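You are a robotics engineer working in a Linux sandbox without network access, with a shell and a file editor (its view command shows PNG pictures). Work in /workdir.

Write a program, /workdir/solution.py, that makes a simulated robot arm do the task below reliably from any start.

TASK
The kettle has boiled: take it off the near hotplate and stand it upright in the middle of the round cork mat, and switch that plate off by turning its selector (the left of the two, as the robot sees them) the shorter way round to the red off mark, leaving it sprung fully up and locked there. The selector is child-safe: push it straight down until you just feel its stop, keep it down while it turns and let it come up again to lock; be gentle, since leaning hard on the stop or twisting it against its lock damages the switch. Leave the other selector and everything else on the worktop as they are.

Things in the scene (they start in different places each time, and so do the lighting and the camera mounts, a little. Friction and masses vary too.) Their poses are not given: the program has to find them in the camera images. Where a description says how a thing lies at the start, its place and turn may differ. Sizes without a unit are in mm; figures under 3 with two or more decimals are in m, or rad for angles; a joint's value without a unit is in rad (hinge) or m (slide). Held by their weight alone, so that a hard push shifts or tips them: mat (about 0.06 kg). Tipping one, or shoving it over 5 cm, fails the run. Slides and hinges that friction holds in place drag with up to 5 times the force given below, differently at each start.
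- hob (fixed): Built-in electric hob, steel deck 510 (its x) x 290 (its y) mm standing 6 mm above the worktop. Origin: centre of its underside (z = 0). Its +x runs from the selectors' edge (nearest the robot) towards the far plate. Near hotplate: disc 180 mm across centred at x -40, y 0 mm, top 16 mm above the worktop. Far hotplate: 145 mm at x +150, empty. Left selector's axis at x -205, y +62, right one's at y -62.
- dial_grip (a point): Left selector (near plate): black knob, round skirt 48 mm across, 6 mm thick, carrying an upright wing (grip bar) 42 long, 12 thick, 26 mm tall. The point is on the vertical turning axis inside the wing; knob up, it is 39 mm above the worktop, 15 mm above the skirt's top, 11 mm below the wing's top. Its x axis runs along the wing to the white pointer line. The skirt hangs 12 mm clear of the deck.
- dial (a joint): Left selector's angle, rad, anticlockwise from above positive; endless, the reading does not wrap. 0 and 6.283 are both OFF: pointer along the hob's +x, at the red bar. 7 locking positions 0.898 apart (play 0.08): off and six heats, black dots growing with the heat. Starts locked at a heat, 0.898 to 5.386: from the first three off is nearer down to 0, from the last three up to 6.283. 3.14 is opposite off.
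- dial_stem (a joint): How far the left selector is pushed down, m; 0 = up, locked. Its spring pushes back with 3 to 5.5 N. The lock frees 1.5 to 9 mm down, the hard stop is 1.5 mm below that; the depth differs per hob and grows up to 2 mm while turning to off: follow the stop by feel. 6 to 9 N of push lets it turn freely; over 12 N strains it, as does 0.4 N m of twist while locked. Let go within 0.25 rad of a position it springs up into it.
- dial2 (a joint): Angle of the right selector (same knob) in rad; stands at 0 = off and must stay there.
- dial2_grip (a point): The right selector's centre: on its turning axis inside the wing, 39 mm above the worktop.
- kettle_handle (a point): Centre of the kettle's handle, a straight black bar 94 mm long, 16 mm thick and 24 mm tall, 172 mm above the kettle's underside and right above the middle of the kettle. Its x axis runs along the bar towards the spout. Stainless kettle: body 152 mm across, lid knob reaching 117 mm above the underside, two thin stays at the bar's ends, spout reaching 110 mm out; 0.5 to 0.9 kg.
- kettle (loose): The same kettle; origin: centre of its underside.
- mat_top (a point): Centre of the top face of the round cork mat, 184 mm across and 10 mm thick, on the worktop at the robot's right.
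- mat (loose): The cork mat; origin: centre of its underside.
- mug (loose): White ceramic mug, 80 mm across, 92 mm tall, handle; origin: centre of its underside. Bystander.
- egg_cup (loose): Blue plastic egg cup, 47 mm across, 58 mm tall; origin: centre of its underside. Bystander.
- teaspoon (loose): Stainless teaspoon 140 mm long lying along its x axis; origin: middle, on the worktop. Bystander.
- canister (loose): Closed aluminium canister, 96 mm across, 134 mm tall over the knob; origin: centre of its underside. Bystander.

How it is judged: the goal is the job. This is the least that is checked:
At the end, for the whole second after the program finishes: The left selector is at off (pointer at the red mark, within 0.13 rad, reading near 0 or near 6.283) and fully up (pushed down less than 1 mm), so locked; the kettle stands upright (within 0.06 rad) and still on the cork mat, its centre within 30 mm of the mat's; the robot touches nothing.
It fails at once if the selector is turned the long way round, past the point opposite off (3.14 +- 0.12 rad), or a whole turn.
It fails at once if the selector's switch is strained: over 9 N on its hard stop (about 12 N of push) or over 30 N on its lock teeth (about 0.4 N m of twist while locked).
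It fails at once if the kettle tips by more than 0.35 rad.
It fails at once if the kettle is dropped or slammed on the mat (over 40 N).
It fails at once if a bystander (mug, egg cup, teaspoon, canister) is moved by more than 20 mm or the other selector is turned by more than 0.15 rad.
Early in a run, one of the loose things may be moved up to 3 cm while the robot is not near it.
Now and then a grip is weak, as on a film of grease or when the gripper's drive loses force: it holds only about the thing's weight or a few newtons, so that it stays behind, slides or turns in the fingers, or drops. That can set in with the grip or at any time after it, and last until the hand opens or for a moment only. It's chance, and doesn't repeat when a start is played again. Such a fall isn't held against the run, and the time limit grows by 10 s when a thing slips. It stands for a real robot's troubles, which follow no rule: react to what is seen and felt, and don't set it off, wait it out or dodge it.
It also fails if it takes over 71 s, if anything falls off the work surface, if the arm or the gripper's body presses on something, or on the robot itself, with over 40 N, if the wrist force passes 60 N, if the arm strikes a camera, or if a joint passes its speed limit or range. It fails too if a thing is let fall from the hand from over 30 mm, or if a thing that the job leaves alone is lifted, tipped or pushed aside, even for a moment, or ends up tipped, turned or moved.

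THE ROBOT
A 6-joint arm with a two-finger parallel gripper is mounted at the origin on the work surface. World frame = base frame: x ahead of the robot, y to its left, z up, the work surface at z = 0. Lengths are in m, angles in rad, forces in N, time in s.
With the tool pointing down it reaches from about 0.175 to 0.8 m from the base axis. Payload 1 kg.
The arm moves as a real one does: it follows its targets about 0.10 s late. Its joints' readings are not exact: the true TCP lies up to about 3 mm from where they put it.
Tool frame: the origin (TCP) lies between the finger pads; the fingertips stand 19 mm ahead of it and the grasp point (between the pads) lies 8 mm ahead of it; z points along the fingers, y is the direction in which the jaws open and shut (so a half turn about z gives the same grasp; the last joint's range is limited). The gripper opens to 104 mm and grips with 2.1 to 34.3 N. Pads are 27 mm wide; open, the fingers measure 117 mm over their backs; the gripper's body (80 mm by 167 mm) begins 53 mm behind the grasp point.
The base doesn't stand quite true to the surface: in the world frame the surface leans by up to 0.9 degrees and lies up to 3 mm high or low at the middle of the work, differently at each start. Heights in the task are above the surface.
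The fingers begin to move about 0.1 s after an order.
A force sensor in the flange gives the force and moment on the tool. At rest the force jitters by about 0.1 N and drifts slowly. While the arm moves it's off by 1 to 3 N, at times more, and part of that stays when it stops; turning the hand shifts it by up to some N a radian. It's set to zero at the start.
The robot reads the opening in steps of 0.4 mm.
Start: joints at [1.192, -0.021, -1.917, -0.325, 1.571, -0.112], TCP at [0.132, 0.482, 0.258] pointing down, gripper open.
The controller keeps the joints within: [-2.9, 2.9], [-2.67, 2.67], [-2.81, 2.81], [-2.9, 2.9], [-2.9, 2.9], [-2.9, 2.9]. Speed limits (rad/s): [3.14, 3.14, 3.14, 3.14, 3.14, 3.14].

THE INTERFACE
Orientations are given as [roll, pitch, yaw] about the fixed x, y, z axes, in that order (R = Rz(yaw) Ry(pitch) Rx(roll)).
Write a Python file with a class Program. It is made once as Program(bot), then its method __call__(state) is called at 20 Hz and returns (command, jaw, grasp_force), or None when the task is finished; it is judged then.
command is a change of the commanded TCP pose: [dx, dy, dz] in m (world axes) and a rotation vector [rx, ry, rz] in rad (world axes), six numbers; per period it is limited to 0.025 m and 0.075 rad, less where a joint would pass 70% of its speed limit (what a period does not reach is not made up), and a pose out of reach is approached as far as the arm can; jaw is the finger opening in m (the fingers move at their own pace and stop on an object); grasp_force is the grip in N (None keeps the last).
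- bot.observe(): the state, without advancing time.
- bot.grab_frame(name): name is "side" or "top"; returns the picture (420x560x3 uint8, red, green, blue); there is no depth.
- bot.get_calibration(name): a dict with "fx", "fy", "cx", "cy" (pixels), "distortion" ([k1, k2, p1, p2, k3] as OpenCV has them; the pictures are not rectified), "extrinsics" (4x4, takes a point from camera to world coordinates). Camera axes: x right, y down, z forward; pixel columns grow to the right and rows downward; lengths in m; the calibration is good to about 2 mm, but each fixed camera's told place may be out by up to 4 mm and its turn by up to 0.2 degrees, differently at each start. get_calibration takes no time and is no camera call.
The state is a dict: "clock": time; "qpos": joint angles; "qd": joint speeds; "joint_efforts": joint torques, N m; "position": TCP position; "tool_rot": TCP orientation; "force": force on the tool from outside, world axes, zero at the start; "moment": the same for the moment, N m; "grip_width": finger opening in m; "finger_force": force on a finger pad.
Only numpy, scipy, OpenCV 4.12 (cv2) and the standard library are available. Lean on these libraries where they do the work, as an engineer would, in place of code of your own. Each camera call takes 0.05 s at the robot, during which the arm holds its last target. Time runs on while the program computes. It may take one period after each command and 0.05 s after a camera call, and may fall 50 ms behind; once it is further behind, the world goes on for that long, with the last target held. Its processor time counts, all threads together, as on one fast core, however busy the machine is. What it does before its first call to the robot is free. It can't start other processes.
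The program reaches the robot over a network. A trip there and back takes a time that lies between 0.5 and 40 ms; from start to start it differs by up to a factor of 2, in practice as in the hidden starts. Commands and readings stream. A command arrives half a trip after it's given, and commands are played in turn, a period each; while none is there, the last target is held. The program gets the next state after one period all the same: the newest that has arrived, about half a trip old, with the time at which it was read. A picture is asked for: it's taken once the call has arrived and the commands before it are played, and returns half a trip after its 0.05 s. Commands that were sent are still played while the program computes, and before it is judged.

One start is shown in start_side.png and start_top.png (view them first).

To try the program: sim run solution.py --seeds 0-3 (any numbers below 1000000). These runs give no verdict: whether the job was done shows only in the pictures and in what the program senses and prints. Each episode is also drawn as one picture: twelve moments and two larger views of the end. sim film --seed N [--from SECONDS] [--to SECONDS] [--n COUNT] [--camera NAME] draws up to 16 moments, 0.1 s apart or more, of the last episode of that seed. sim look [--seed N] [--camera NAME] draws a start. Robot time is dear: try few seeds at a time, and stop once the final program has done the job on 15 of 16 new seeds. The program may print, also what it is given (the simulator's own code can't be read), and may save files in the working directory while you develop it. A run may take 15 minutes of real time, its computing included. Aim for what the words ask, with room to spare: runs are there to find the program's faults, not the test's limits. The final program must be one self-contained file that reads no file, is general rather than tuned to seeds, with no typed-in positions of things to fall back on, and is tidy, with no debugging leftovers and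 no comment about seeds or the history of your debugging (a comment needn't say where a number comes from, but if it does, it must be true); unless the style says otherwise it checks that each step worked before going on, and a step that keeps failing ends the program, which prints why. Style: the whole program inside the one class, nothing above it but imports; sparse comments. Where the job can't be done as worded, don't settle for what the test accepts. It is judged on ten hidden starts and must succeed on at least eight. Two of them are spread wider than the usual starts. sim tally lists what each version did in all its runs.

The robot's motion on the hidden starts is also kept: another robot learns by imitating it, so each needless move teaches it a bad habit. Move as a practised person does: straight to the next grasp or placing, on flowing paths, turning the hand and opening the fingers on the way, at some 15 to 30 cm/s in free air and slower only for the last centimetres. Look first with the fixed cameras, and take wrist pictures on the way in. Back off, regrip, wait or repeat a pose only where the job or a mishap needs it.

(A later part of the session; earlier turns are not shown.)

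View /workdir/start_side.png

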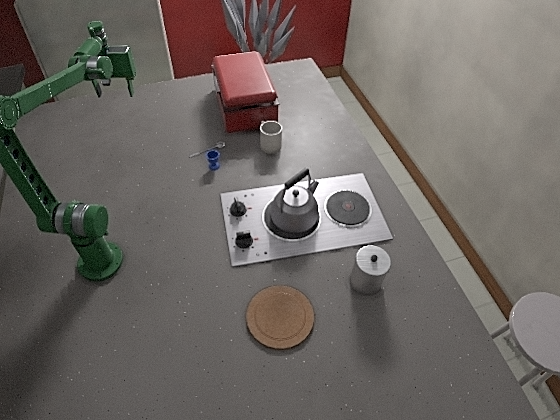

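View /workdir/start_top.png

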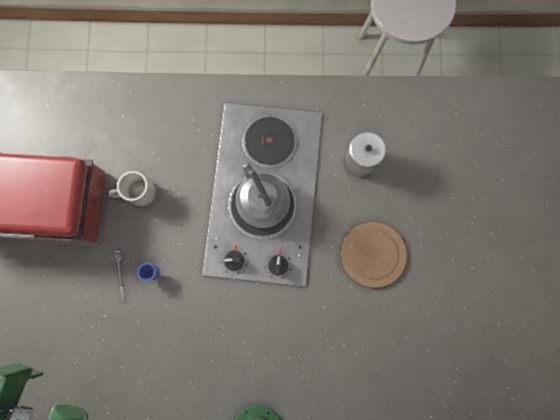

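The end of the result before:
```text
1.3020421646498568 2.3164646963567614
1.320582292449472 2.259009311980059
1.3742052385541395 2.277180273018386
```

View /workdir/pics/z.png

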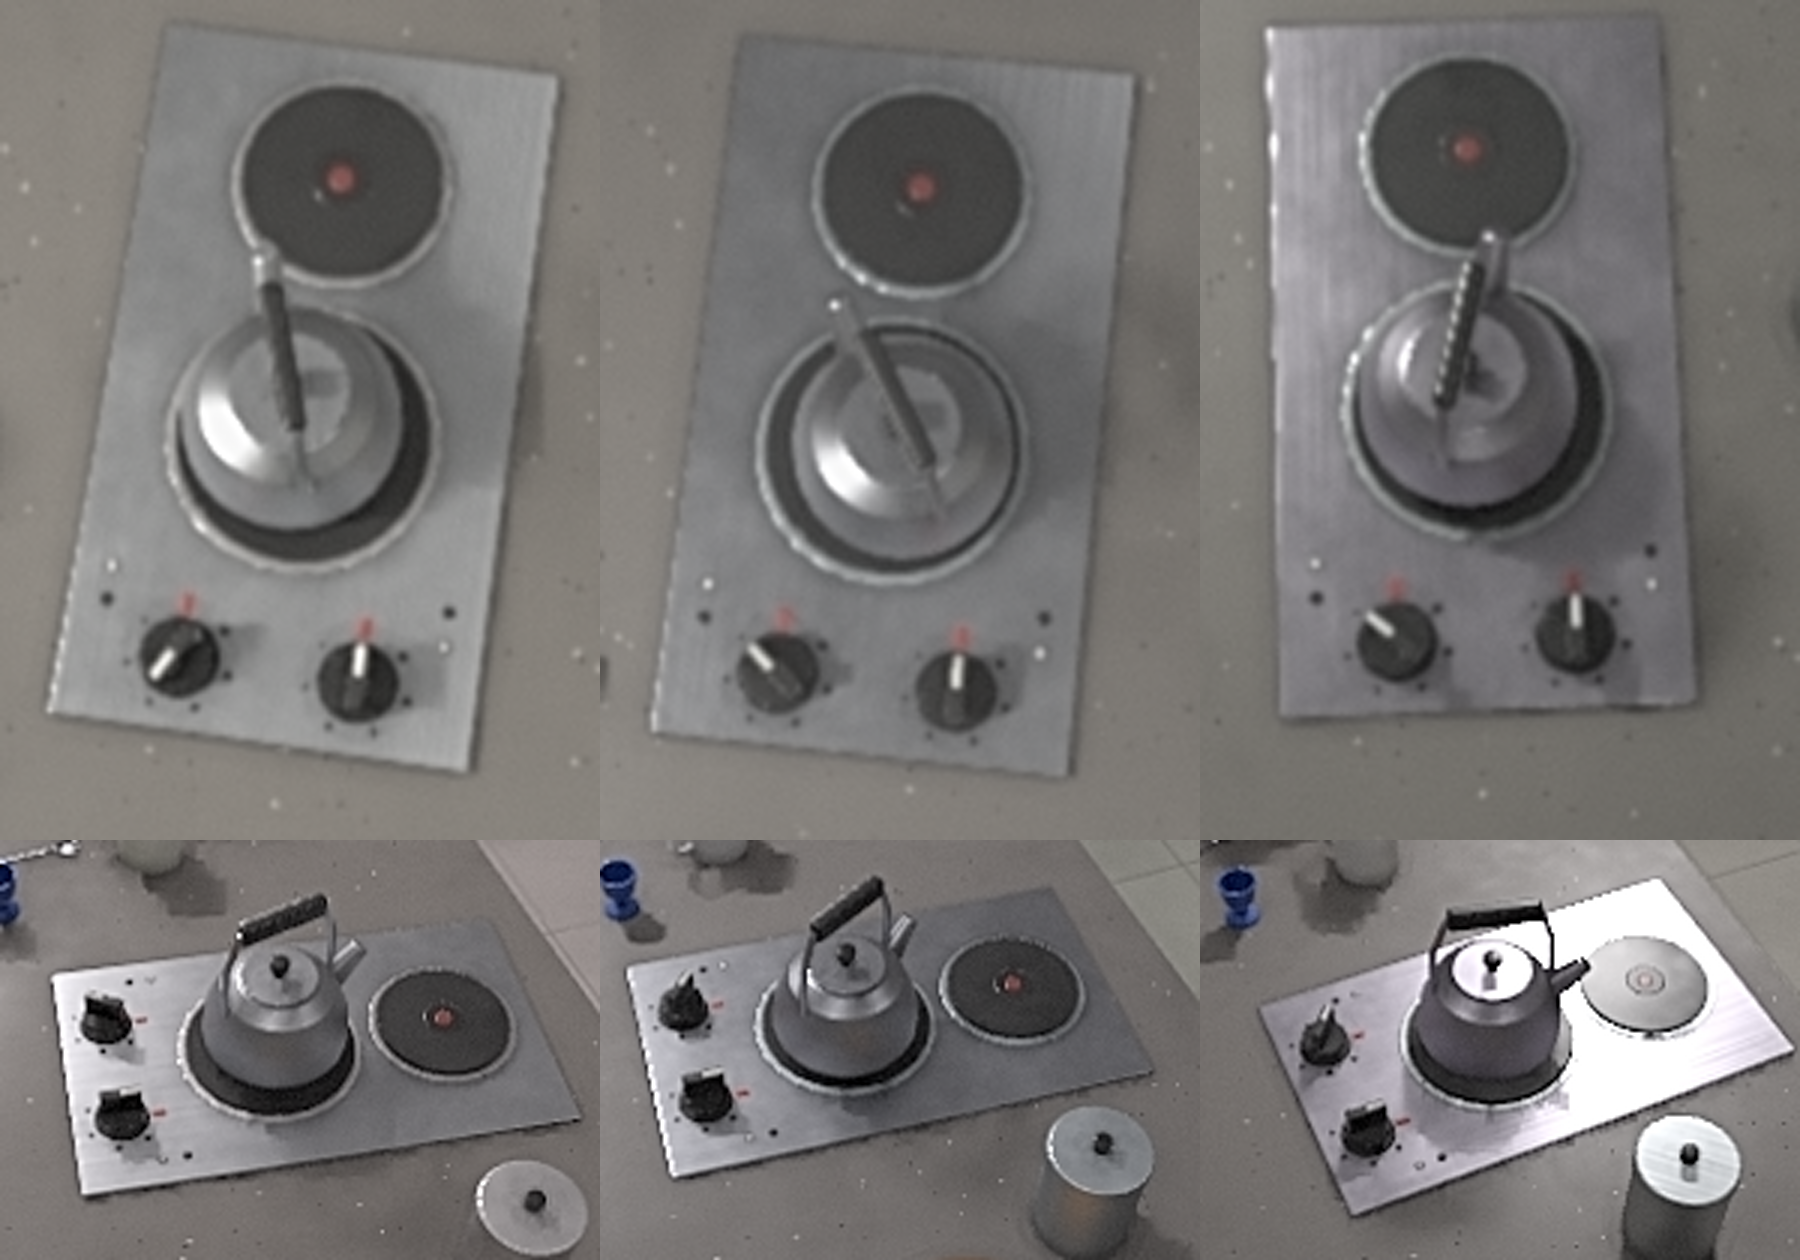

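```bash
cd /workdir; cat > dev/vis.py <<'E'
import cv2
import numpy as np
from scipy import ndimage, optimize
from scipy.spatial.transform import Rotation


class Vis:
    NOTCH = 2 * np.pi / 7
    BAR_Z = 0.172
    PLATE_Z = 0.016

    # ---- pictures ----

    @staticmethod
    def axes(yaw):
        c, s = np.cos(yaw), np.sin(yaw)
        return np.array([[c, -s], [s, c]])

    @staticmethod
    def shade(rgb):
        return np.log(cv2.cvtColor(rgb, cv2.COLOR_RGB2GRAY).astype(np.float32) + 10)

    def plan_view(self, cam, image, centre, z, half, step, yaw=0.0):
        """The picture laid on the level plane at z: columns run along yaw, rows across it."""
        cal = self.cal[cam]
        n = int(round(half / step))
        plane = np.zeros((4, 3))
        plane[:2, :2] = self.axes(yaw) * step
        plane[:, 2] = [*(centre - plane[:2, :2] @ [n, n]), z, 1]
        to_cam = (np.linalg.inv(cal["extrinsics"]) @ plane)[:3]
        lens = np.array([[cal["fx"], 0, cal["cx"]], [0, cal["fy"], cal["cy"]], [0, 0, 1]])
        maps = cv2.initUndistortRectifyMap(lens, np.asarray(cal["distortion"], float), np.linalg.inv(to_cam),
                                           np.eye(3), (2 * n + 1, 2 * n + 1), cv2.CV_32FC1)
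        view = cv2.remap(image, *maps, cv2.INTER_LINEAR, borderMode=cv2.BORDER_REPLICATE)
        return view, plane[:2]

    @staticmethod
    def peak(score, grid):
        _, best, _, (col, row) = cv2.minMaxLoc(score)
        return best, grid @ [col, row, 1]

    @staticmethod
    def dark_discs(view, radius, rim):
        """How much darker a disc is than the darkest quarter of the ring around it (sizes in pixels)."""
        n = int(radius + rim + 2)
        y, x = np.mgrid[-n:n + 1, -n:n + 1]
        r = np.hypot(x, y)
        ring = (r > radius + 0.5) & (r <= radius + 0.5 + rim)
        parts = [r <= radius - 0.5] + [ring & (a >= abs(b)) for a, b in ((x, y), (-x, y), (y, x), (-y, x))]
        means = [cv2.filter2D(view, -1, p.astype(np.float32) / p.sum()) for p in parts]
        return np.min(means[1:], axis=0) - means[0]

    def fit_disc(self, cam, image, guess, z, radius, slack):
        """Centre of a disc whose values are lower than its surroundings, from its edge."""
        step = 0.001
        view, grid = self.plan_view(cam, image, guess, z, radius + slack + 0.004, step)
        turn = np.linspace(0, 2 * np.pi, 90, endpoint=False)
        rays = np.stack([np.cos(turn), np.sin(turn)], 1)
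        radii = np.arange(radius - slack, radius + slack, step / 2)
        at = rays[:, None] * radii[:, None] / step + len(view) // 2
        profile = ndimage.map_coordinates(view, [at[..., 1], at[..., 0]], order=1)
        edge = guess + rays * radii[ndimage.gaussian_filter1d(profile, 2.5, order=1).argmax(1), None]
        fit = optimize.least_squares(lambda p: np.linalg.norm(edge - p[:2], axis=1) - p[2], [*guess, radius],
                                     loss="cauchy", f_scale=0.0008)
        return fit.x[:2], np.mean(abs(fit.fun) < 0.002), fit.x[2]

    def find_hob(self, rgb):
        shade = self.shade(rgb)
        step = 0.004
        view, grid = self.plan_view("top", shade, np.array([0.5, 0.0]), 0.02, 0.5, step)
        knobs = self.dark_discs(view, 0.024 / step, 2.5)
        plates = self.dark_discs(view, 0.0725 / step, 3)
        rows, cols = np.nonzero((knobs == ndimage.maximum_filter(knobs, 9)) & (knobs > 0.1))
        spots = [(knobs[r, c], grid @ [c, r, 1]) for r, c in zip(rows, cols)]
        plates = ndimage.maximum_filter(plates, 9)
        found = []
        for (a, left), (b, right) in itertools.permutations(spots, 2):
            across = left - right
            if abs(np.linalg.norm(across) - 0.124) < 0.01:
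                far = (left + right) / 2 + 0.355 * np.array([across[1], -across[0]]) / np.linalg.norm(across)
                col, row = np.clip(np.rint((far - grid[:, 2]) / step).astype(int), 0, len(view) - 1)
                found.append((a + b + plates[row, col], left, right, far))
        if not found:
            return None
        sc, left, right, far = max(found, key=lambda f: f[0])
        self.info=[sc]
        return self.refine_hob("top", shade, left, right, far)

    def refine_hob(self, cam, shade, left, right, far):
        for slack in (0.02,0.006):
            far, q, r = self.fit_disc(cam, shade, far, self.PLATE_Z, 0.0725, slack)
        left, q1, r1 = self.fit_disc(cam, shade, left, 0.022, 0.024, 0.008)
        right, q2, r2 = self.fit_disc(cam, shade, right, 0.022, 0.024, 0.008)
        mid = (left + right) / 2
        yaw = np.arctan2(*(far - mid)[::-1])
        self.info+=[q,r,q1,r1,q2,r2,np.linalg.norm(left-right),np.linalg.norm(far-mid),np.arctan2(*(left-right)[::-1])-np.pi/2-yaw]
        return left, yaw, right, far

    def read_dial(self, cam, rgb, knob, yaw):
        view, _ = self.plan_view(cam, self.shade(rgb), knob, 0.05, 0.025, 0.001, yaw)
        turn = np.linspace(-np.pi, np.pi, 180, endpoint=False)
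        radii = np.arange(7, 18)[:, None]
        ring = ndimage.map_coordinates(view, [25 + radii * np.sin(turn), 25 + radii * np.cos(turn)], order=1).mean(0)
        ring = ndimage.gaussian_filter1d(ring, 3, mode="wrap")
        return turn[ring.argmax()], ring.max() - np.median(ring)

    def bar_score(self, cam, shade, centre, z, yaw, half, step):
        """How well a dark bar of the handle's size, lying along yaw, fits at each place."""
        view, grid = self.plan_view(cam, shade, centre, z, half + 0.065, step, yaw)
        eye = self.cal[cam]["extrinsics"][:3, 3]
        slant = abs((centre - eye[:2]) @ self.axes(yaw)) / (eye[2] - z)
        width = np.hypot(0.016, 0.024 * slant[1]) + 0.002
        length = 0.094 + 0.016 * slant[0]
        odd = lambda size: 2 * int(round(size / step / 2)) + 1
        core = cv2.blur(view, (odd(0.006), odd(width - 0.005)))
        flank = cv2.blur(view, (odd(0.006), odd(0.004)))
        shift = int(round((width / 2 + 0.004) / step))
        sides = [np.tanh((np.roll(flank, s, 0) - core) / 0.5) for s in (shift, -shift)]
        ridge = 0.5 * np.minimum(*sides) + 0.25 * (sides[0] + sides[1])
        body = cv2.blur(ridge, (odd(length), 1))
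        mean = cv2.blur(core, (odd(length), 1))
        cap = cv2.blur(view, (odd(0.006), odd(width-0.005)))
        out, ins = int(round((length / 2 + 0.004) / step)), int(round((length / 2 - 0.004) / step))
        ends = sum(np.tanh((np.roll(cap, s * out, 1) - np.roll(cap, s * ins, 1)) / 0.5) for s in (1, -1))
        score = body + 0.15 * ends
        m = int(round(0.065 / step))
        grid = grid.copy()
        grid[:, 2] = grid @ [m, m, 1]
        return np.ascontiguousarray(score[m:-m, m:-m]), grid

    def find_handle(self, shades, centre, z, half):
        found = []
        for yaw in np.arange(-np.pi / 2, np.pi / 2, 0.1):
            maps = [self.bar_score(c, s, centre, z, yaw, half, 0.003) for c, s in shades.items()]
            total = sum(cv2.dilate(m, np.ones((5, 5), np.uint8)) for m, _ in maps)
            found.append((*self.peak(cv2.blur(total,(3,3)), maps[0][1]), yaw))
        sc, centre, yaw = max(found, key=lambda f: f[0])
        res = {}
        for c, s in shades.items():
            res[c] = max(((*self.peak(*self.bar_score(c, s, centre, z, y, 0.018, 0.001)), y)
                          for y in yaw + np.linspace(-0.1, 0.1, 11)), key=lambda f: f[0])
        return sc, res

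    def find_mat(self, cam, rgb):
        red, green, blue = np.moveaxis(cv2.GaussianBlur(rgb, (3, 3), 0).astype(np.float32) + 5, 2, 0)
        warm = (red - blue) / (red + blue)
        cork = ((warm > 0.13) & (green - blue > 0.2 * (red - blue)) & (red > green)).astype(np.float32)
        step = 0.005
        view, grid = self.plan_view(cam, cork, np.array([0.35, -0.2]), 0.01, 0.5, step)
        score, centre = self.peak(self.dark_discs(-view, 0.092 / step, 3), grid)
        return score, *self.fit_disc(cam, -warm, centre, 0.01, 0.092, 0.012)

    def find_canister(self, shades, kettle):
        step = 0.003
        total = 0
        for c, s in shades.items():
            view, grid = self.plan_view(c, s, np.array([0.5, -0.25]), 0.126, 0.35, step)
            total = total + np.tanh(cv2.dilate(self.dark_discs(view, 0.010 / step, 5), np.ones((5, 5), np.uint8)))
        col, row = np.rint((kettle - grid[:, 2]) / step).astype(int)
        cv2.circle(total, (int(col), int(row)), int(0.13 / step), 0, -1)
        total=cv2.blur(total,(3,3))
        b=self.peak(total, grid)
        col, row = np.rint((b[1] - grid[:, 2]) / step).astype(int)
        cv2.circle(total, (int(col), int(row)), 15, 0, -1)
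        return *b, *self.peak(total,grid)
import itertools
E
cat > dev/tv.py <<'E'
import pickle,glob,cv2,numpy as np,time,sys
sys.path.insert(0,'dev')
from vis import Vis
np.set_printoptions(precision=3,suppress=True,linewidth=200)
cv2.setNumThreads(1)
tiles=[]
for f in sorted(glob.glob('data/c*.pkl')):
    d=pickle.load(open(f,'rb')); v=Vis(); v.cal={c:d[c+'_cal'] for c in('top','side')}
    im={c:d[c][0] for c in v.cal}; sh={c:v.shade(im[c]) for c in im}
    t0=time.time(); left,yaw,right,far=v.find_hob(im['top']); t1=time.time()
    a,q=v.read_dial('top',im['top'],left,yaw); a2,_=v.read_dial('top',im['top'],right,yaw)
    near=left+v.axes(yaw)@[0.165,-0.062]
    sc,res=v.find_handle(sh,near,0.188,0.07); t2=time.time()
    m=v.find_mat('top',im['top']); ms=v.find_mat('side',im['side']); t3=time.time()
    c=v.find_canister(sh,near); t4=time.time()
    print(f,'knob',left,round(yaw,3),np.array(v.info),'dial',np.array([a/v.NOTCH,q,a2]))
    T,S=res['top'],res['side']
    print('    handle',np.array([sc,T[0],S[0]]),T[1]-near,S[1]-T[1],np.array([T[2],S[2]-T[2]]),'mat',m[1],np.array([m[0],m[2],m[3]]),ms[1]-m[1],'can',np.array([c[0],c[2]]),c[1],round(np.linalg.norm(c[1]-m[1]),3),np.diff([t0,t1,t2,t3,t4]))
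    row=[]
    for cam in im:
        p,_=v.plan_view(cam,im[cam],res[cam][1],0.188,0.09,0.001,res[cam][2]); p=p.copy()
        for x in (43,137):
            for y in (82,98): cv2.circle(p,(x,y),1,(255,0,0),-1)
        row.append(p)
    tiles.append(np.hstack(row))
cv2.imwrite('pics/h.png',np.vstack([np.hstack(tiles[i:i+4]) for i in range(0,24,4)])[:,:,::-1])
E
python3 dev/tv.py
```

View /workdir/pics/h.png

```text
data/c000.pkl knob [0.488 0.073] -0.145 [ 1.374  0.956  0.072  0.978  0.027  0.956  0.027  0.123  0.355 -0.007] dial [2.722 1.063 0.07 ]
    handle [1.841 0.824 1.12 ] [0.011 0.005] [-0.005  0.001] [0.169 0.06 ] mat [ 0.443 -0.325] [0.961 0.989 0.096] [-0.005 -0.003] can [1.356 0.821] [ 0.755 -0.331] 0.312 [0.087 0.062 0.044 0.024]
data/c001.pkl knob [0.479 0.036] 0.098 [ 1.425  0.989  0.071  0.911  0.027  0.933  0.027  0.122  0.352 -0.   ] dial [ 0.856  0.968 -0.07 ]
    handle [1.475 0.823 0.973] [-0.005 -0.007] [ 0.003 -0.014] [0.409 0.08 ] mat [ 0.398 -0.372] [0.808 1.    0.096] [ 0.003 -0.01 ] can [1.307 0.722] [ 0.698 -0.316] 0.305 [0.081 0.057 0.042 0.024]
data/c002.pkl knob [0.452 0.052] 0.046 [ 1.268  0.911  0.072  0.878  0.027  0.956  0.027  0.122  0.356 -0.002] dial [1.867 1.126 0.   ]
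    handle [1.844 0.692 1.219] [ 0.011 -0.011] [-0.003  0.005] [0.269 0.08 ] mat [ 0.502 -0.395] [0.916 0.989 0.096] [-0.001 -0.001] can [1.151 0.988] [ 0.686 -0.37 ] 0.186 [0.082 0.057 0.041 0.023]
data/c003.pkl knob [0.452 0.044] 0.118 [ 1.286  0.978  0.072  0.967  0.027  0.956  0.027  0.122  0.354 -0.005] dial [1.05  1.049 0.035]
    handle [1.778 0.759 1.153] [ 0.002 -0.003] [-0.001  0.003] [-0.431  0.02 ] mat [ 0.456 -0.325] [0.905 0.978 0.096] [0.002 0.002] can [1.302 0.429] [ 0.713 -0.346] 0.258 [0.083 0.057 0.042 0.023]
data/c004.pkl knob [0.487 0.064] 0.03 [1.126 0.956 0.072 0.944 0.027 0.944 0.027 0.122 0.355 0.   ] dial [0.856 1.031 0.   ]
    handle [1.823 0.613 1.285] [ 0.003 -0.001] [0.002 0.007] [-0.291  0.02 ] mat [ 0.388 -0.472] [0.889 1.    0.096] [ 0.003 -0.016] can [1.498 0.866] [ 0.719 -0.268] 0.389 [0.08  0.056 0.041 0.024]
data/c005.pkl knob [0.485 0.105] 0.041 [ 1.309  0.933  0.072  0.922  0.026  0.933  0.026  0.122  0.357 -0.005] dial [1.711 1.03  0.105]
    handle [1.886 0.751 1.21 ] [ 0.01  -0.006] [-0.002 -0.001] [0.329 0.06 ] mat [ 0.52 -0.36] [0.962 0.978 0.096] [-0.001 -0.002] can [1.309 0.859] [ 0.74 -0.28] 0.234 [0.078 0.058 0.042 0.024]
data/c006.pkl knob [0.492 0.154] -0.127 [ 1.212  0.933  0.072  1.     0.027  0.967  0.027  0.123  0.354 -0.003] dial [-0.7    0.914  0.14 ]
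    handle [1.927 0.787 1.174] [0.01  0.008] [0.004 0.003] [-0.171  0.08 ] mat [ 0.479 -0.281] [0.977 0.9   0.095] [0.003 0.004] can [1.225 0.888] [ 0.737 -0.304] 0.259 [0.085 0.062 0.045 0.025]
data/c007.pkl knob [0.486 0.03 ] 0.081 [1.481 1.    0.072 1.    0.027 0.933 0.026 0.123 0.354 0.004] dial [-2.917  1.128  0.035]
    handle [1.638 0.731 1.006] [0.009 0.01 ] [-0.009 -0.001] [0.629 0.   ] mat [ 0.362 -0.402] [0.768 0.989 0.097] [-0.007  0.002] can [1.223 0.405] [ 0.764 -0.328] 0.409 [0.084 0.063 0.042 0.025]
data/c008.pkl knob [0.45 0.11] 0.085 [ 1.567  0.922  0.072  0.944  0.027  0.967  0.027  0.123  0.354 -0.003] dial [1.828 1.005 0.07 ]
    handle [1.823 0.815 1.056] [ 0.01  -0.001] [-0.001 -0.007] [-0.071  0.02 ] mat [ 0.548 -0.464] [0.861 0.989 0.096] [-0.001 -0.004] can [1.227 0.49 ] [ 0.713 -0.34 ] 0.207 [0.085 0.063 0.045 0.024]
data/c009.pkl knob [0.476 0.132] -0.076 [ 1.327  1.     0.072  0.956  0.027  0.956  0.027  0.122  0.356 -0.009] dial [1.906 1.064 0.105]
    handle [1.655 0.785 0.993] [-0.001  0.005] [-0.     0.009] [0.349 0.08 ] mat [ 0.416 -0.428] [0.941 1.    0.095] [-0.001 -0.001] can [1.157 0.733] [ 0.689 -0.307] 0.298 [0.084 0.062 0.045 0.024]
data/c010.pkl knob [0.5   0.055] -0.107 [ 0.981  0.978  0.071  0.922  0.027  0.967  0.027  0.122  0.353 -0.006] dial [1.828 0.949 0.035]
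    handle [1.427 0.563 0.997] [ 0.004 -0.01 ] [-0.002  0.009] [0.309 0.1  ] mat [ 0.423 -0.427] [0.833 1.    0.096] [-0.001  0.004] can [1.188 0.417] [ 0.719 -0.283] 0.329 [0.086 0.062 0.046 0.025]
data/c011.pkl knob [0.467 0.095] 0.026 [1.34  0.956 0.072 1.    0.027 0.967 0.027 0.122 0.355 0.001] dial [-3.189  0.876  0.035]
    handle [1.896 0.668 1.289] [0.01  0.009] [-0.007 -0.001] [-0.271 -0.08 ] mat [ 0.484 -0.453] [0.897 1.    0.096] [-0.006 -0.001] can [1.344 0.66 ] [ 0.743 -0.34 ] 0.282 [0.087 0.062 0.045 0.024]
data/c012.pkl knob [0.429 0.01 ] 0.103 [ 1.477  0.989  0.072  1.     0.027  0.944  0.026  0.123  0.354 -0.001] dial [2.8   1.073 0.035]
    handle [1.91  0.874 1.138] [ 0.002 -0.007] [0.005 0.002] [-0.291 -0.04 ] mat [ 0.452 -0.449] [0.887 0.989 0.096] [ 0.005 -0.001] can [1.15  0.468] [ 0.701 -0.307] 0.287 [0.082 0.059 0.045 0.024]
data/c013.pkl knob [0.487 0.09 ] 0.076 [1.629 0.956 0.071 0.978 0.026 0.878 0.026 0.123 0.356 0.006] dial [0.933 1.129 0.07 ]
    handle [2.042 0.956 1.218] [-0.004  0.009] [-0.005  0.004] [ 0.029 -0.04 ] mat [ 0.509 -0.27 ] [0.859 1.    0.097] [-0.004  0.001] can [0.681 0.659] [ 0.848 -0.217] 0.343 [0.082 0.057 0.045 0.024]
data/c014.pkl knob [0.475 0.035] 0.109 [ 1.357  0.967  0.073  1.     0.027  0.944  0.027  0.122  0.356 -0.001] dial [-1.944  1.011 -0.035]
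    handle [1.917 0.806 1.216] [0.004 0.004] [ 0.001 -0.007] [ 0.389 -0.06 ] mat [ 0.542 -0.307] [0.822 0.989 0.096] [ 0.001 -0.005] can [1.442 0.843] [ 0.767 -0.256] 0.23 [0.082 0.057 0.043 0.024]
data/c015.pkl knob [0.458 0.101] -0.08 [ 0.924  1.     0.072  0.778  0.026  0.922  0.027  0.122  0.354 -0.018] dial [1.167 0.887 0.105]
    handle [1.603 0.513 1.157] [-0.002 -0.012] [0.003 0.001] [0.429 0.08 ] mat [ 0.588 -0.362] [0.883 1.    0.095] [ 0.004 -0.008] can [1.249 0.66 ] [ 0.743 -0.277] 0.177 [0.085 0.057 0.044 0.024]
data/c016.pkl knob [0.441 0.097] -0.099 [ 1.32   0.989  0.071  1.     0.027  0.967  0.027  0.123  0.354 -0.003] dial [-3.033  0.789  0.035]
    handle [1.844 0.674 1.262] [ 0.009 -0.011] [-0.003 -0.003] [-0.231 -0.02 ] mat [ 0.406 -0.348] [0.958 0.967 0.095] [-0.002 -0.007] can [1.373 0.772] [ 0.728 -0.319] 0.324 [0.081 0.057 0.041 0.024]
data/c017.pkl knob [0.496 0.076] -0.073 [ 1.555  1.     0.071  0.933  0.026  0.956  0.027  0.122  0.355 -0.003] dial [1.75  0.999 0.105]
    handle [1.918 0.849 1.174] [0.006 0.001] [0.003 0.   ] [ 0.389 -0.04 ] mat [ 0.394 -0.352] [0.899 0.967 0.096] [0.004 0.002] can [1.481 0.705] [ 0.677 -0.31 ] 0.286 [0.081 0.058 0.045 0.024]
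data/c018.pkl knob [0.461 0.039] -0.085 [ 1.401  0.967  0.073  0.989  0.026  0.956  0.027  0.122  0.356 -0.005] dial [-0.817  1.071  0.035]
    handle [1.906 0.683 1.295] [-0.009  0.   ] [0.    0.008] [-0.291  0.   ] mat [ 0.374 -0.432] [0.939 0.978 0.095] [-0.001  0.001] can [1.302 0.641] [ 0.698 -0.346] 0.335 [0.084 0.058 0.045 0.024]
data/c019.pkl knob [0.478 0.094] -0.107 [ 0.968  1.     0.072  1.     0.027  0.944  0.027  0.123  0.355 -0.003] dial [-1.828  0.883  0.105]
    handle [1.692 0.598 1.209] [0.007 0.005] [-0.001  0.001] [0.449 0.06 ] mat [ 0.384 -0.293] [0.992 1.    0.095] [-0.001 -0.008] can [1.351 0.958] [ 0.761 -0.268] 0.378 [0.082 0.058 0.044 0.024]
data/c020.pkl knob [0.449 0.112] -0.129 [ 1.069  0.989  0.072  0.967  0.027  0.956  0.027  0.123  0.354 -0.01 ] dial [2.683 0.746 0.14 ]
    handle [1.651 0.67  1.17 ] [0.009 0.003] [-0.007 -0.01 ] [-0.571  0.04 ] mat [ 0.49  -0.416] [0.867 0.989 0.096] [-0.006 -0.004] can [1.213 0.98 ] [ 0.713 -0.367] 0.228 [0.083 0.058 0.044 0.024]
data/c021.pkl knob [0.462 0.114] -0.086 [ 1.491  0.989  0.072  0.956  0.027  0.944  0.026  0.123  0.356 -0.006] dial [1.828 1.183 0.14 ]
    handle [2.087 0.906 1.262] [ 0.006 -0.005] [-0.001 -0.002] [-0.451  0.02 ] mat [ 0.51  -0.315] [0.984 0.989 0.096] [0.001 0.001] can [1.193 1.055] [ 0.695 -0.343] 0.187 [0.082 0.06  0.042 0.025]
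data/c022.pkl knob [0.453 0.024] 0.043 [ 1.63   0.989  0.071  1.     0.027  0.978  0.027  0.123  0.354 -0.   ] dial [ 2.878  1.059 -0.035]
    handle [1.665 0.862 0.904] [0.002 0.011] [0.    0.001] [0.509 0.04 ] mat [ 0.461 -0.482] [0.906 1.    0.095] [-0.  0.] can [1.186 0.436] [ 0.728 -0.289] 0.329 [0.084 0.06  0.046 0.024]
data/c023.pkl knob [0.484 0.107] -0.116 [ 1.525  0.967  0.072  1.     0.027  0.978  0.027  0.122  0.356 -0.003] dial [-0.778  0.984  0.105]
    handle [1.947 0.837 1.238] [0.009 0.008] [-0.01   0.002] [-0.531  0.06 ] mat [ 0.479 -0.332] [0.834 0.989 0.096] [-0.004  0.002] can [1.368 0.84 ] [ 0.77  -0.298] 0.293 [0.084 0.06  0.041 0.024]
```

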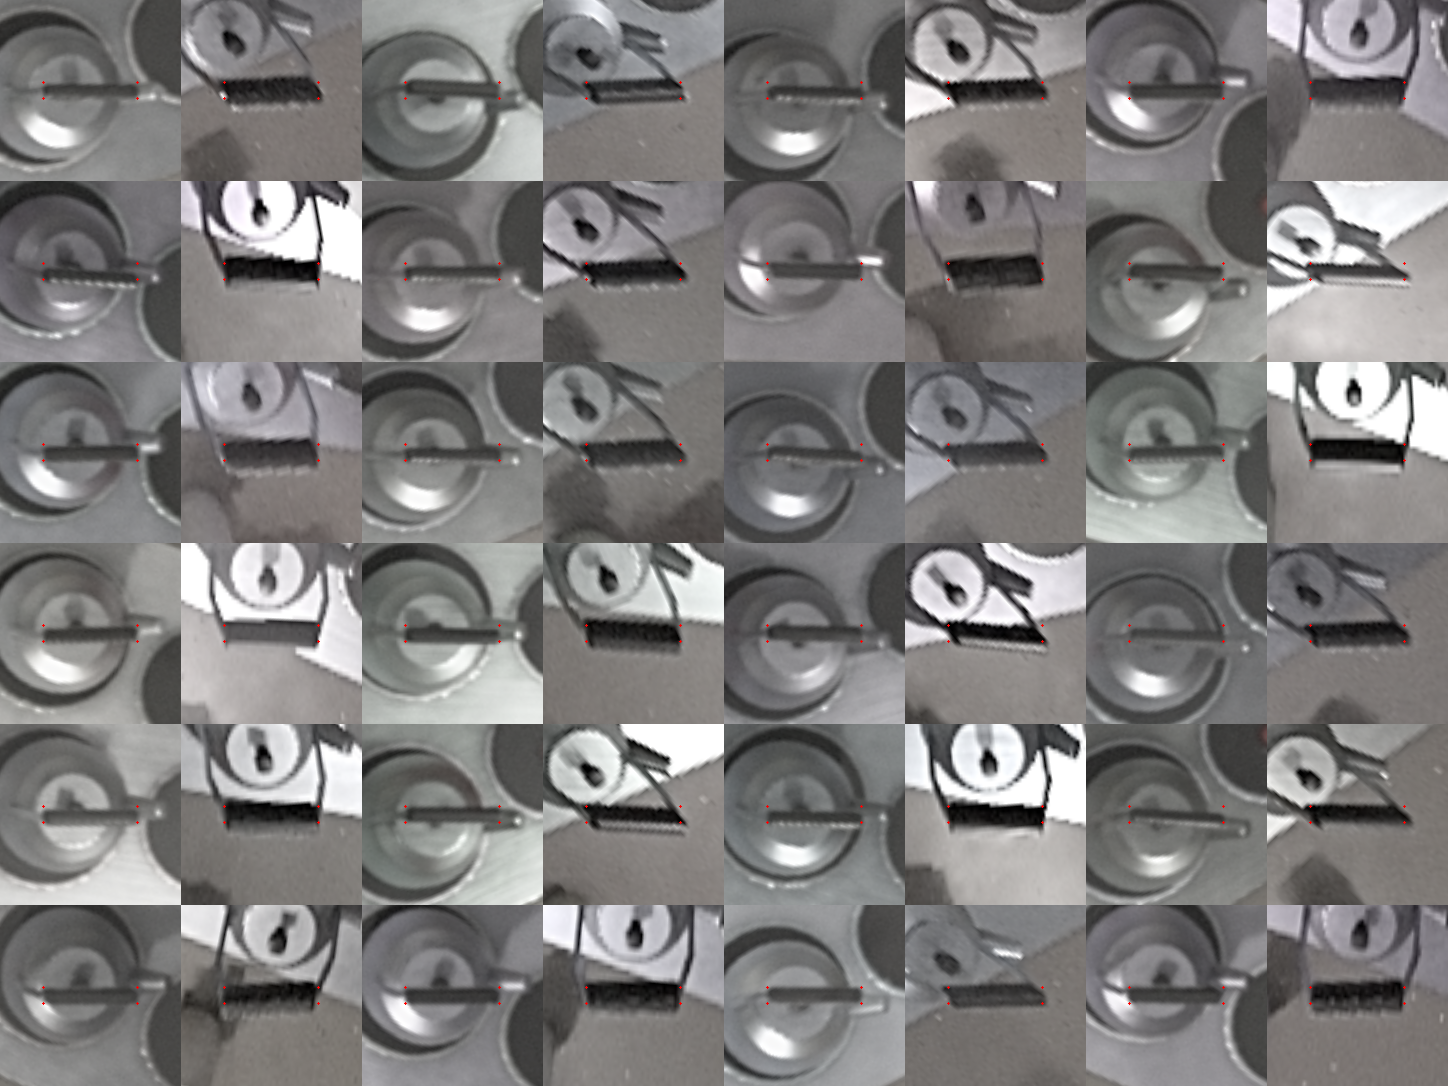

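```bash
cd /workdir; python3 - <<'E'
s=open('dev/vis.py').read()
s=s.replace("0.022, 0.024, 0.008)","0.006, 0.027, 0.008)").replace("np.array([0.5, 0.0]), 0.02, 0.5","np.array([0.5, 0.0]), 0.01, 0.5").replace("self.dark_discs(view, 0.024 / step, 2.5)","self.dark_discs(view, 0.026 / step, 2.5)")
s=s.replace("np.array([0.5, -0.25]), 0.126, 0.35","np.array([0.6, -0.3]), 0.126, 0.35")
s=s.replace("""        return sc, res
""","""        res = {c: self.align(c, shades[c], z, *r) for c, r in res.items()}
        return sc, res

    def align(self, cam, shade, z, score, centre, yaw):
        view, _ = self.plan_view(cam, shade, centre, z, 0.04, 0.001, yaw)
        slope = ndimage.gaussian_filter(view[15:66], (1.5, 3), order=(1, 0))
        along = np.arange(-40, 41)
        near, far = slope[3:25].argmin(0) - 22, slope[26:48].argmax(0) + 1
        turn = np.mean([stats.theilslopes(ndimage.gaussian_filter1d(e.astype(float), 3), along)[0] for e in (near, far)])
        return score, centre, yaw + turn
""").replace("ndimage, optimize","ndimage, optimize, stats")
open('dev/vis.py','w').write(s)
s=open('dev/tv.py').read()
s=s.replace("c[1],round(","c[1],c[3],round(").replace(",np.diff([t0,t1,t2,t3,t4])","")
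open('dev/tv.py','w').write(s)
E
python3 dev/tv.py
```

```text
data/c000.pkl knob [0.489 0.075] -0.149 [1.547 0.956 0.072 0.989 0.027 0.944 0.027 0.124 0.354 0.001] dial [2.956 1.116 0.   ]
    handle [1.826 0.824 1.124] [0.01  0.004] [-0.005  0.001] [ 0.186 -0.008] mat [ 0.443 -0.325] [0.961 0.989 0.096] [-0.005 -0.003] can [1.349 0.821] [ 0.756 -0.333] [ 0.444 -0.123] 0.313
data/c001.pkl knob [0.48  0.037] 0.098 [1.522 1.    0.071 0.911 0.027 0.911 0.028 0.124 0.35  0.001] dial [0.933 0.976 0.   ]
    handle [1.476 0.823 0.975] [-0.007 -0.008] [ 0.003 -0.014] [0.437 0.024] mat [ 0.398 -0.372] [0.808 1.    0.096] [ 0.003 -0.01 ] can [1.294 0.733] [ 0.696 -0.318] [ 0.468 -0.072] 0.303
data/c002.pkl knob [0.453 0.054] 0.045 [1.327 0.911 0.072 0.922 0.027 0.944 0.027 0.124 0.354 0.001] dial [2.022 1.143 0.035]
    handle [1.854 0.692 1.219] [ 0.01  -0.012] [-0.003  0.006] [0.299 0.012] mat [ 0.502 -0.395] [0.916 0.989 0.096] [-0.001 -0.001] can [1.16 0.99] [ 0.684 -0.369] [ 0.444 -0.054] 0.184
data/c003.pkl knob [0.453 0.046] 0.116 [ 1.368  0.978  0.072  0.956  0.027  0.956  0.027  0.124  0.352 -0.   ] dial [1.05  1.039 0.035]
    handle [1.777 0.759 1.153] [ 0.001 -0.005] [-0.001  0.003] [-0.431 -0.013] mat [ 0.456 -0.325] [0.905 0.978 0.096] [0.002 0.002] can [1.295 0.444] [ 0.711 -0.348] [ 0.453 -0.06 ] 0.256
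data/c004.pkl knob [0.489 0.066] 0.027 [1.193 0.967 0.072 0.956 0.028 0.944 0.027 0.124 0.353 0.002] dial [0.894 1.041 0.   ]
    handle [1.808 0.613 1.285] [ 0.    -0.002] [0.002 0.006] [-0.262  0.044] mat [ 0.388 -0.472] [0.889 1.    0.096] [ 0.003 -0.016] can [1.506 0.84 ] [ 0.72 -0.27] [ 0.474 -0.132] 0.389
data/c005.pkl knob [0.487 0.106] 0.038 [1.377 0.933 0.072 0.911 0.027 0.956 0.027 0.123 0.355 0.003] dial [1.906 1.05  0.07 ]
    handle [1.877 0.75  1.21 ] [ 0.008 -0.008] [-0.002 -0.001] [0.336 0.016] mat [ 0.52 -0.36] [0.962 0.978 0.096] [-0.001 -0.002] can [1.287 0.849] [ 0.741 -0.279] [ 0.471 -0.093] 0.235
data/c006.pkl knob [0.493 0.157] -0.133 [1.344 0.933 0.072 1.    0.028 0.967 0.028 0.124 0.353 0.002] dial [-0.933  0.947  0.035]
    handle [1.892 0.789 1.175] [0.008 0.007] [0.004 0.002] [-0.151  0.057] mat [ 0.479 -0.281] [0.977 0.9   0.095] [0.003 0.004] can [1.22  0.748] [ 0.735 -0.306] [0.474 0.036] 0.257
data/c007.pkl knob [0.488 0.031] 0.081 [1.596 1.    0.072 1.    0.027 0.944 0.027 0.124 0.352 0.006] dial [-2.956  1.122  0.07 ]
    handle [1.632 0.731 1.006] [0.007 0.01 ] [-0.009 -0.001] [0.642 0.022] mat [ 0.362 -0.402] [0.768 0.989 0.097] [-0.007  0.002] can [1.215 0.41 ] [ 0.762 -0.33 ] [ 0.486 -0.108] 0.407
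data/c008.pkl knob [0.451 0.111] 0.082 [1.713 0.922 0.072 0.944 0.027 0.967 0.027 0.124 0.353 0.003] dial [1.944 1.012 0.035]
    handle [1.788 0.813 1.056] [ 0.009 -0.002] [-0.001 -0.007] [-0.085  0.005] mat [ 0.548 -0.464] [0.861 0.989 0.096] [-0.001 -0.004] can [1.237 0.515] [ 0.711 -0.339] [0.45 0.  ] 0.206
data/c009.pkl knob [0.477 0.134] -0.082 [ 1.433  1.     0.072  0.911  0.027  0.956  0.027  0.124  0.355 -0.001] dial [2.1   1.065 0.   ]
    handle [1.655 0.785 0.972] [-0.003  0.003] [-0.     0.009] [0.364 0.021] mat [ 0.416 -0.428] [0.941 1.    0.095] [-0.001 -0.001] can [1.15  0.724] [ 0.69  -0.306] [0.456 0.018] 0.3
data/c010.pkl knob [0.501 0.057] -0.109 [ 1.113  0.978  0.071  0.922  0.028  0.944  0.027  0.124  0.352 -0.004] dial [1.983 0.965 0.07 ]
    handle [1.447 0.563 0.998] [ 0.004 -0.011] [-0.003  0.009] [ 0.376 -0.004] mat [ 0.423 -0.427] [0.833 1.    0.096] [-0.001  0.004] can [1.187 0.416] [ 0.717 -0.282] [ 0.477 -0.045] 0.327
data/c011.pkl knob [0.468 0.097] 0.023 [1.445 0.956 0.072 0.989 0.027 0.967 0.027 0.124 0.354 0.003] dial [-3.033  0.906  0.035]
    handle [1.913 0.667 1.289] [0.009 0.007] [-0.007 -0.001] [-0.289 -0.05 ] mat [ 0.484 -0.453] [0.897 1.    0.096] [-0.006 -0.001] can [1.335 0.688] [ 0.744 -0.339] [ 0.444 -0.102] 0.284
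data/c012.pkl knob [0.43  0.011] 0.103 [1.619 0.989 0.072 1.    0.027 0.944 0.027 0.124 0.353 0.002] dial [2.878 1.094 0.07 ]
    handle [1.877 0.875 1.139] [ 0.    -0.008] [0.004 0.001] [-0.328  0.024] mat [ 0.452 -0.449] [0.887 0.989 0.096] [ 0.005 -0.001] can [1.15  0.466] [ 0.699 -0.309] [ 0.414 -0.003] 0.284
data/c013.pkl knob [0.49  0.092] 0.073 [1.729 0.956 0.071 0.944 0.027 0.911 0.027 0.124 0.354 0.009] dial [1.05  1.137 0.035]
    handle [2.042 0.958 1.224] [-0.007  0.008] [-0.005  0.004] [ 0.062 -0.014] mat [ 0.509 -0.27 ] [0.859 1.    0.097] [-0.004  0.001] can [1.485 0.664] [ 0.858 -0.213] [ 0.543 -0.057] 0.353
data/c014.pkl knob [0.477 0.036] 0.108 [1.551 0.956 0.073 1.    0.027 0.944 0.027 0.124 0.354 0.   ] dial [-2.061  1.023  0.035]
    handle [1.937 0.807 1.217] [0.003 0.002] [-0.    -0.008] [0.396 0.019] mat [ 0.542 -0.307] [0.822 0.989 0.096] [ 0.001 -0.005] can [1.439 0.84 ] [ 0.765 -0.255] [ 0.459 -0.081] 0.229
data/c015.pkl knob [0.459 0.104] -0.087 [1.041 1.    0.072 0.956 0.028 0.967 0.028 0.124 0.353 0.001] dial [0.933 0.902 0.   ]
    handle [1.622 0.514 1.157] [-0.002 -0.015] [0.002 0.001] [0.466 0.014] mat [ 0.588 -0.362] [0.883 1.    0.095] [ 0.004 -0.008] can [1.24 0.65] [ 0.744 -0.276] [ 0.438 -0.027] 0.179
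data/c016.pkl knob [0.442 0.099] -0.103 [1.479 0.989 0.071 1.    0.027 0.978 0.027 0.124 0.353 0.003] dial [-2.917  0.793 -0.035]
    handle [1.859 0.674 1.261] [ 0.009 -0.012] [-0.003 -0.003] [-0.255  0.022] mat [ 0.406 -0.348] [0.958 0.967 0.095] [-0.002 -0.007] can [1.391 0.772] [ 0.726 -0.321] [ 0.582 -0.138] 0.321
data/c017.pkl knob [0.498 0.078] -0.077 [1.669 1.    0.071 0.911 0.027 0.956 0.027 0.124 0.353 0.004] dial [1.983 1.053 0.035]
    handle [1.949 0.848 1.174] [0.004 0.   ] [ 0.003 -0.001] [0.389 0.014] mat [ 0.394 -0.352] [0.899 0.967 0.096] [0.004 0.002] can [1.499 0.685] [ 0.678 -0.309] [ 0.48  -0.033] 0.287
data/c018.pkl knob [0.462 0.041] -0.088 [ 1.463  0.967  0.073  1.     0.027  0.956  0.027  0.124  0.354 -0.001] dial [-1.011  1.1    0.035]
    handle [1.934 0.681 1.295] [-0.011 -0.001] [0.001 0.009] [-0.267  0.014] mat [ 0.374 -0.432] [0.939 0.978 0.095] [-0.001  0.001] can [1.303 0.632] [ 0.699 -0.345] [ 0.438 -0.06 ] 0.336
data/c019.pkl knob [0.48  0.096] -0.112 [ 1.067  1.     0.072  1.     0.027  0.944  0.027  0.124  0.353 -0.   ] dial [-1.944  0.889  0.   ]
    handle [1.683 0.596 1.208] [0.006 0.003] [-0.002  0.001] [0.517 0.014] mat [ 0.384 -0.293] [0.992 1.    0.095] [-0.001 -0.008] can [1.36  0.946] [ 0.759 -0.267] [ 0.459 -0.018] 0.376
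data/c020.pkl knob [0.45  0.114] -0.134 [ 1.127  0.989  0.072  0.944  0.027  0.967  0.028  0.124  0.353 -0.001] dial [2.917 0.781 0.07 ]
    handle [1.65  0.671 1.17 ] [0.01  0.002] [-0.008 -0.01 ] [-0.58  -0.003] mat [ 0.49  -0.416] [0.867 0.989 0.096] [-0.006 -0.004] can [1.219 0.963] [ 0.714 -0.369] [ 0.414 -0.084] 0.229
data/c021.pkl knob [0.463 0.116] -0.09 [1.627 0.978 0.072 0.956 0.027 0.956 0.027 0.124 0.355 0.002] dial [1.944 1.193 0.07 ]
    handle [2.096 0.904 1.261] [ 0.005 -0.006] [-0.    -0.003] [-0.457 -0.033] mat [ 0.51  -0.315] [0.984 0.989 0.096] [0.001 0.001] can [1.217 1.018] [ 0.693 -0.342] [ 0.438 -0.009] 0.185
data/c022.pkl knob [0.454 0.025] 0.043 [1.786 0.989 0.071 1.    0.027 0.967 0.027 0.124 0.353 0.   ] dial [2.994 1.084 0.035]
    handle [1.684 0.862 0.904] [0.001 0.011] [-0.001  0.001] [0.511 0.024] mat [ 0.461 -0.482] [0.906 1.    0.095] [-0.  0.] can [1.184 0.459] [ 0.729 -0.288] [ 0.447 -0.078] 0.33
data/c023.pkl knob [0.486 0.109] -0.12 [1.611 0.967 0.072 1.    0.027 0.967 0.027 0.124 0.355 0.001] dial [-1.011  1.035  0.07 ]
    handle [1.968 0.838 1.238] [0.007 0.007] [-0.009  0.003] [-0.522  0.031] mat [ 0.479 -0.332] [0.834 0.989 0.096] [-0.004  0.002] can [1.349 0.831] [ 0.768 -0.297] [ 0.444 -0.087] 0.291
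```

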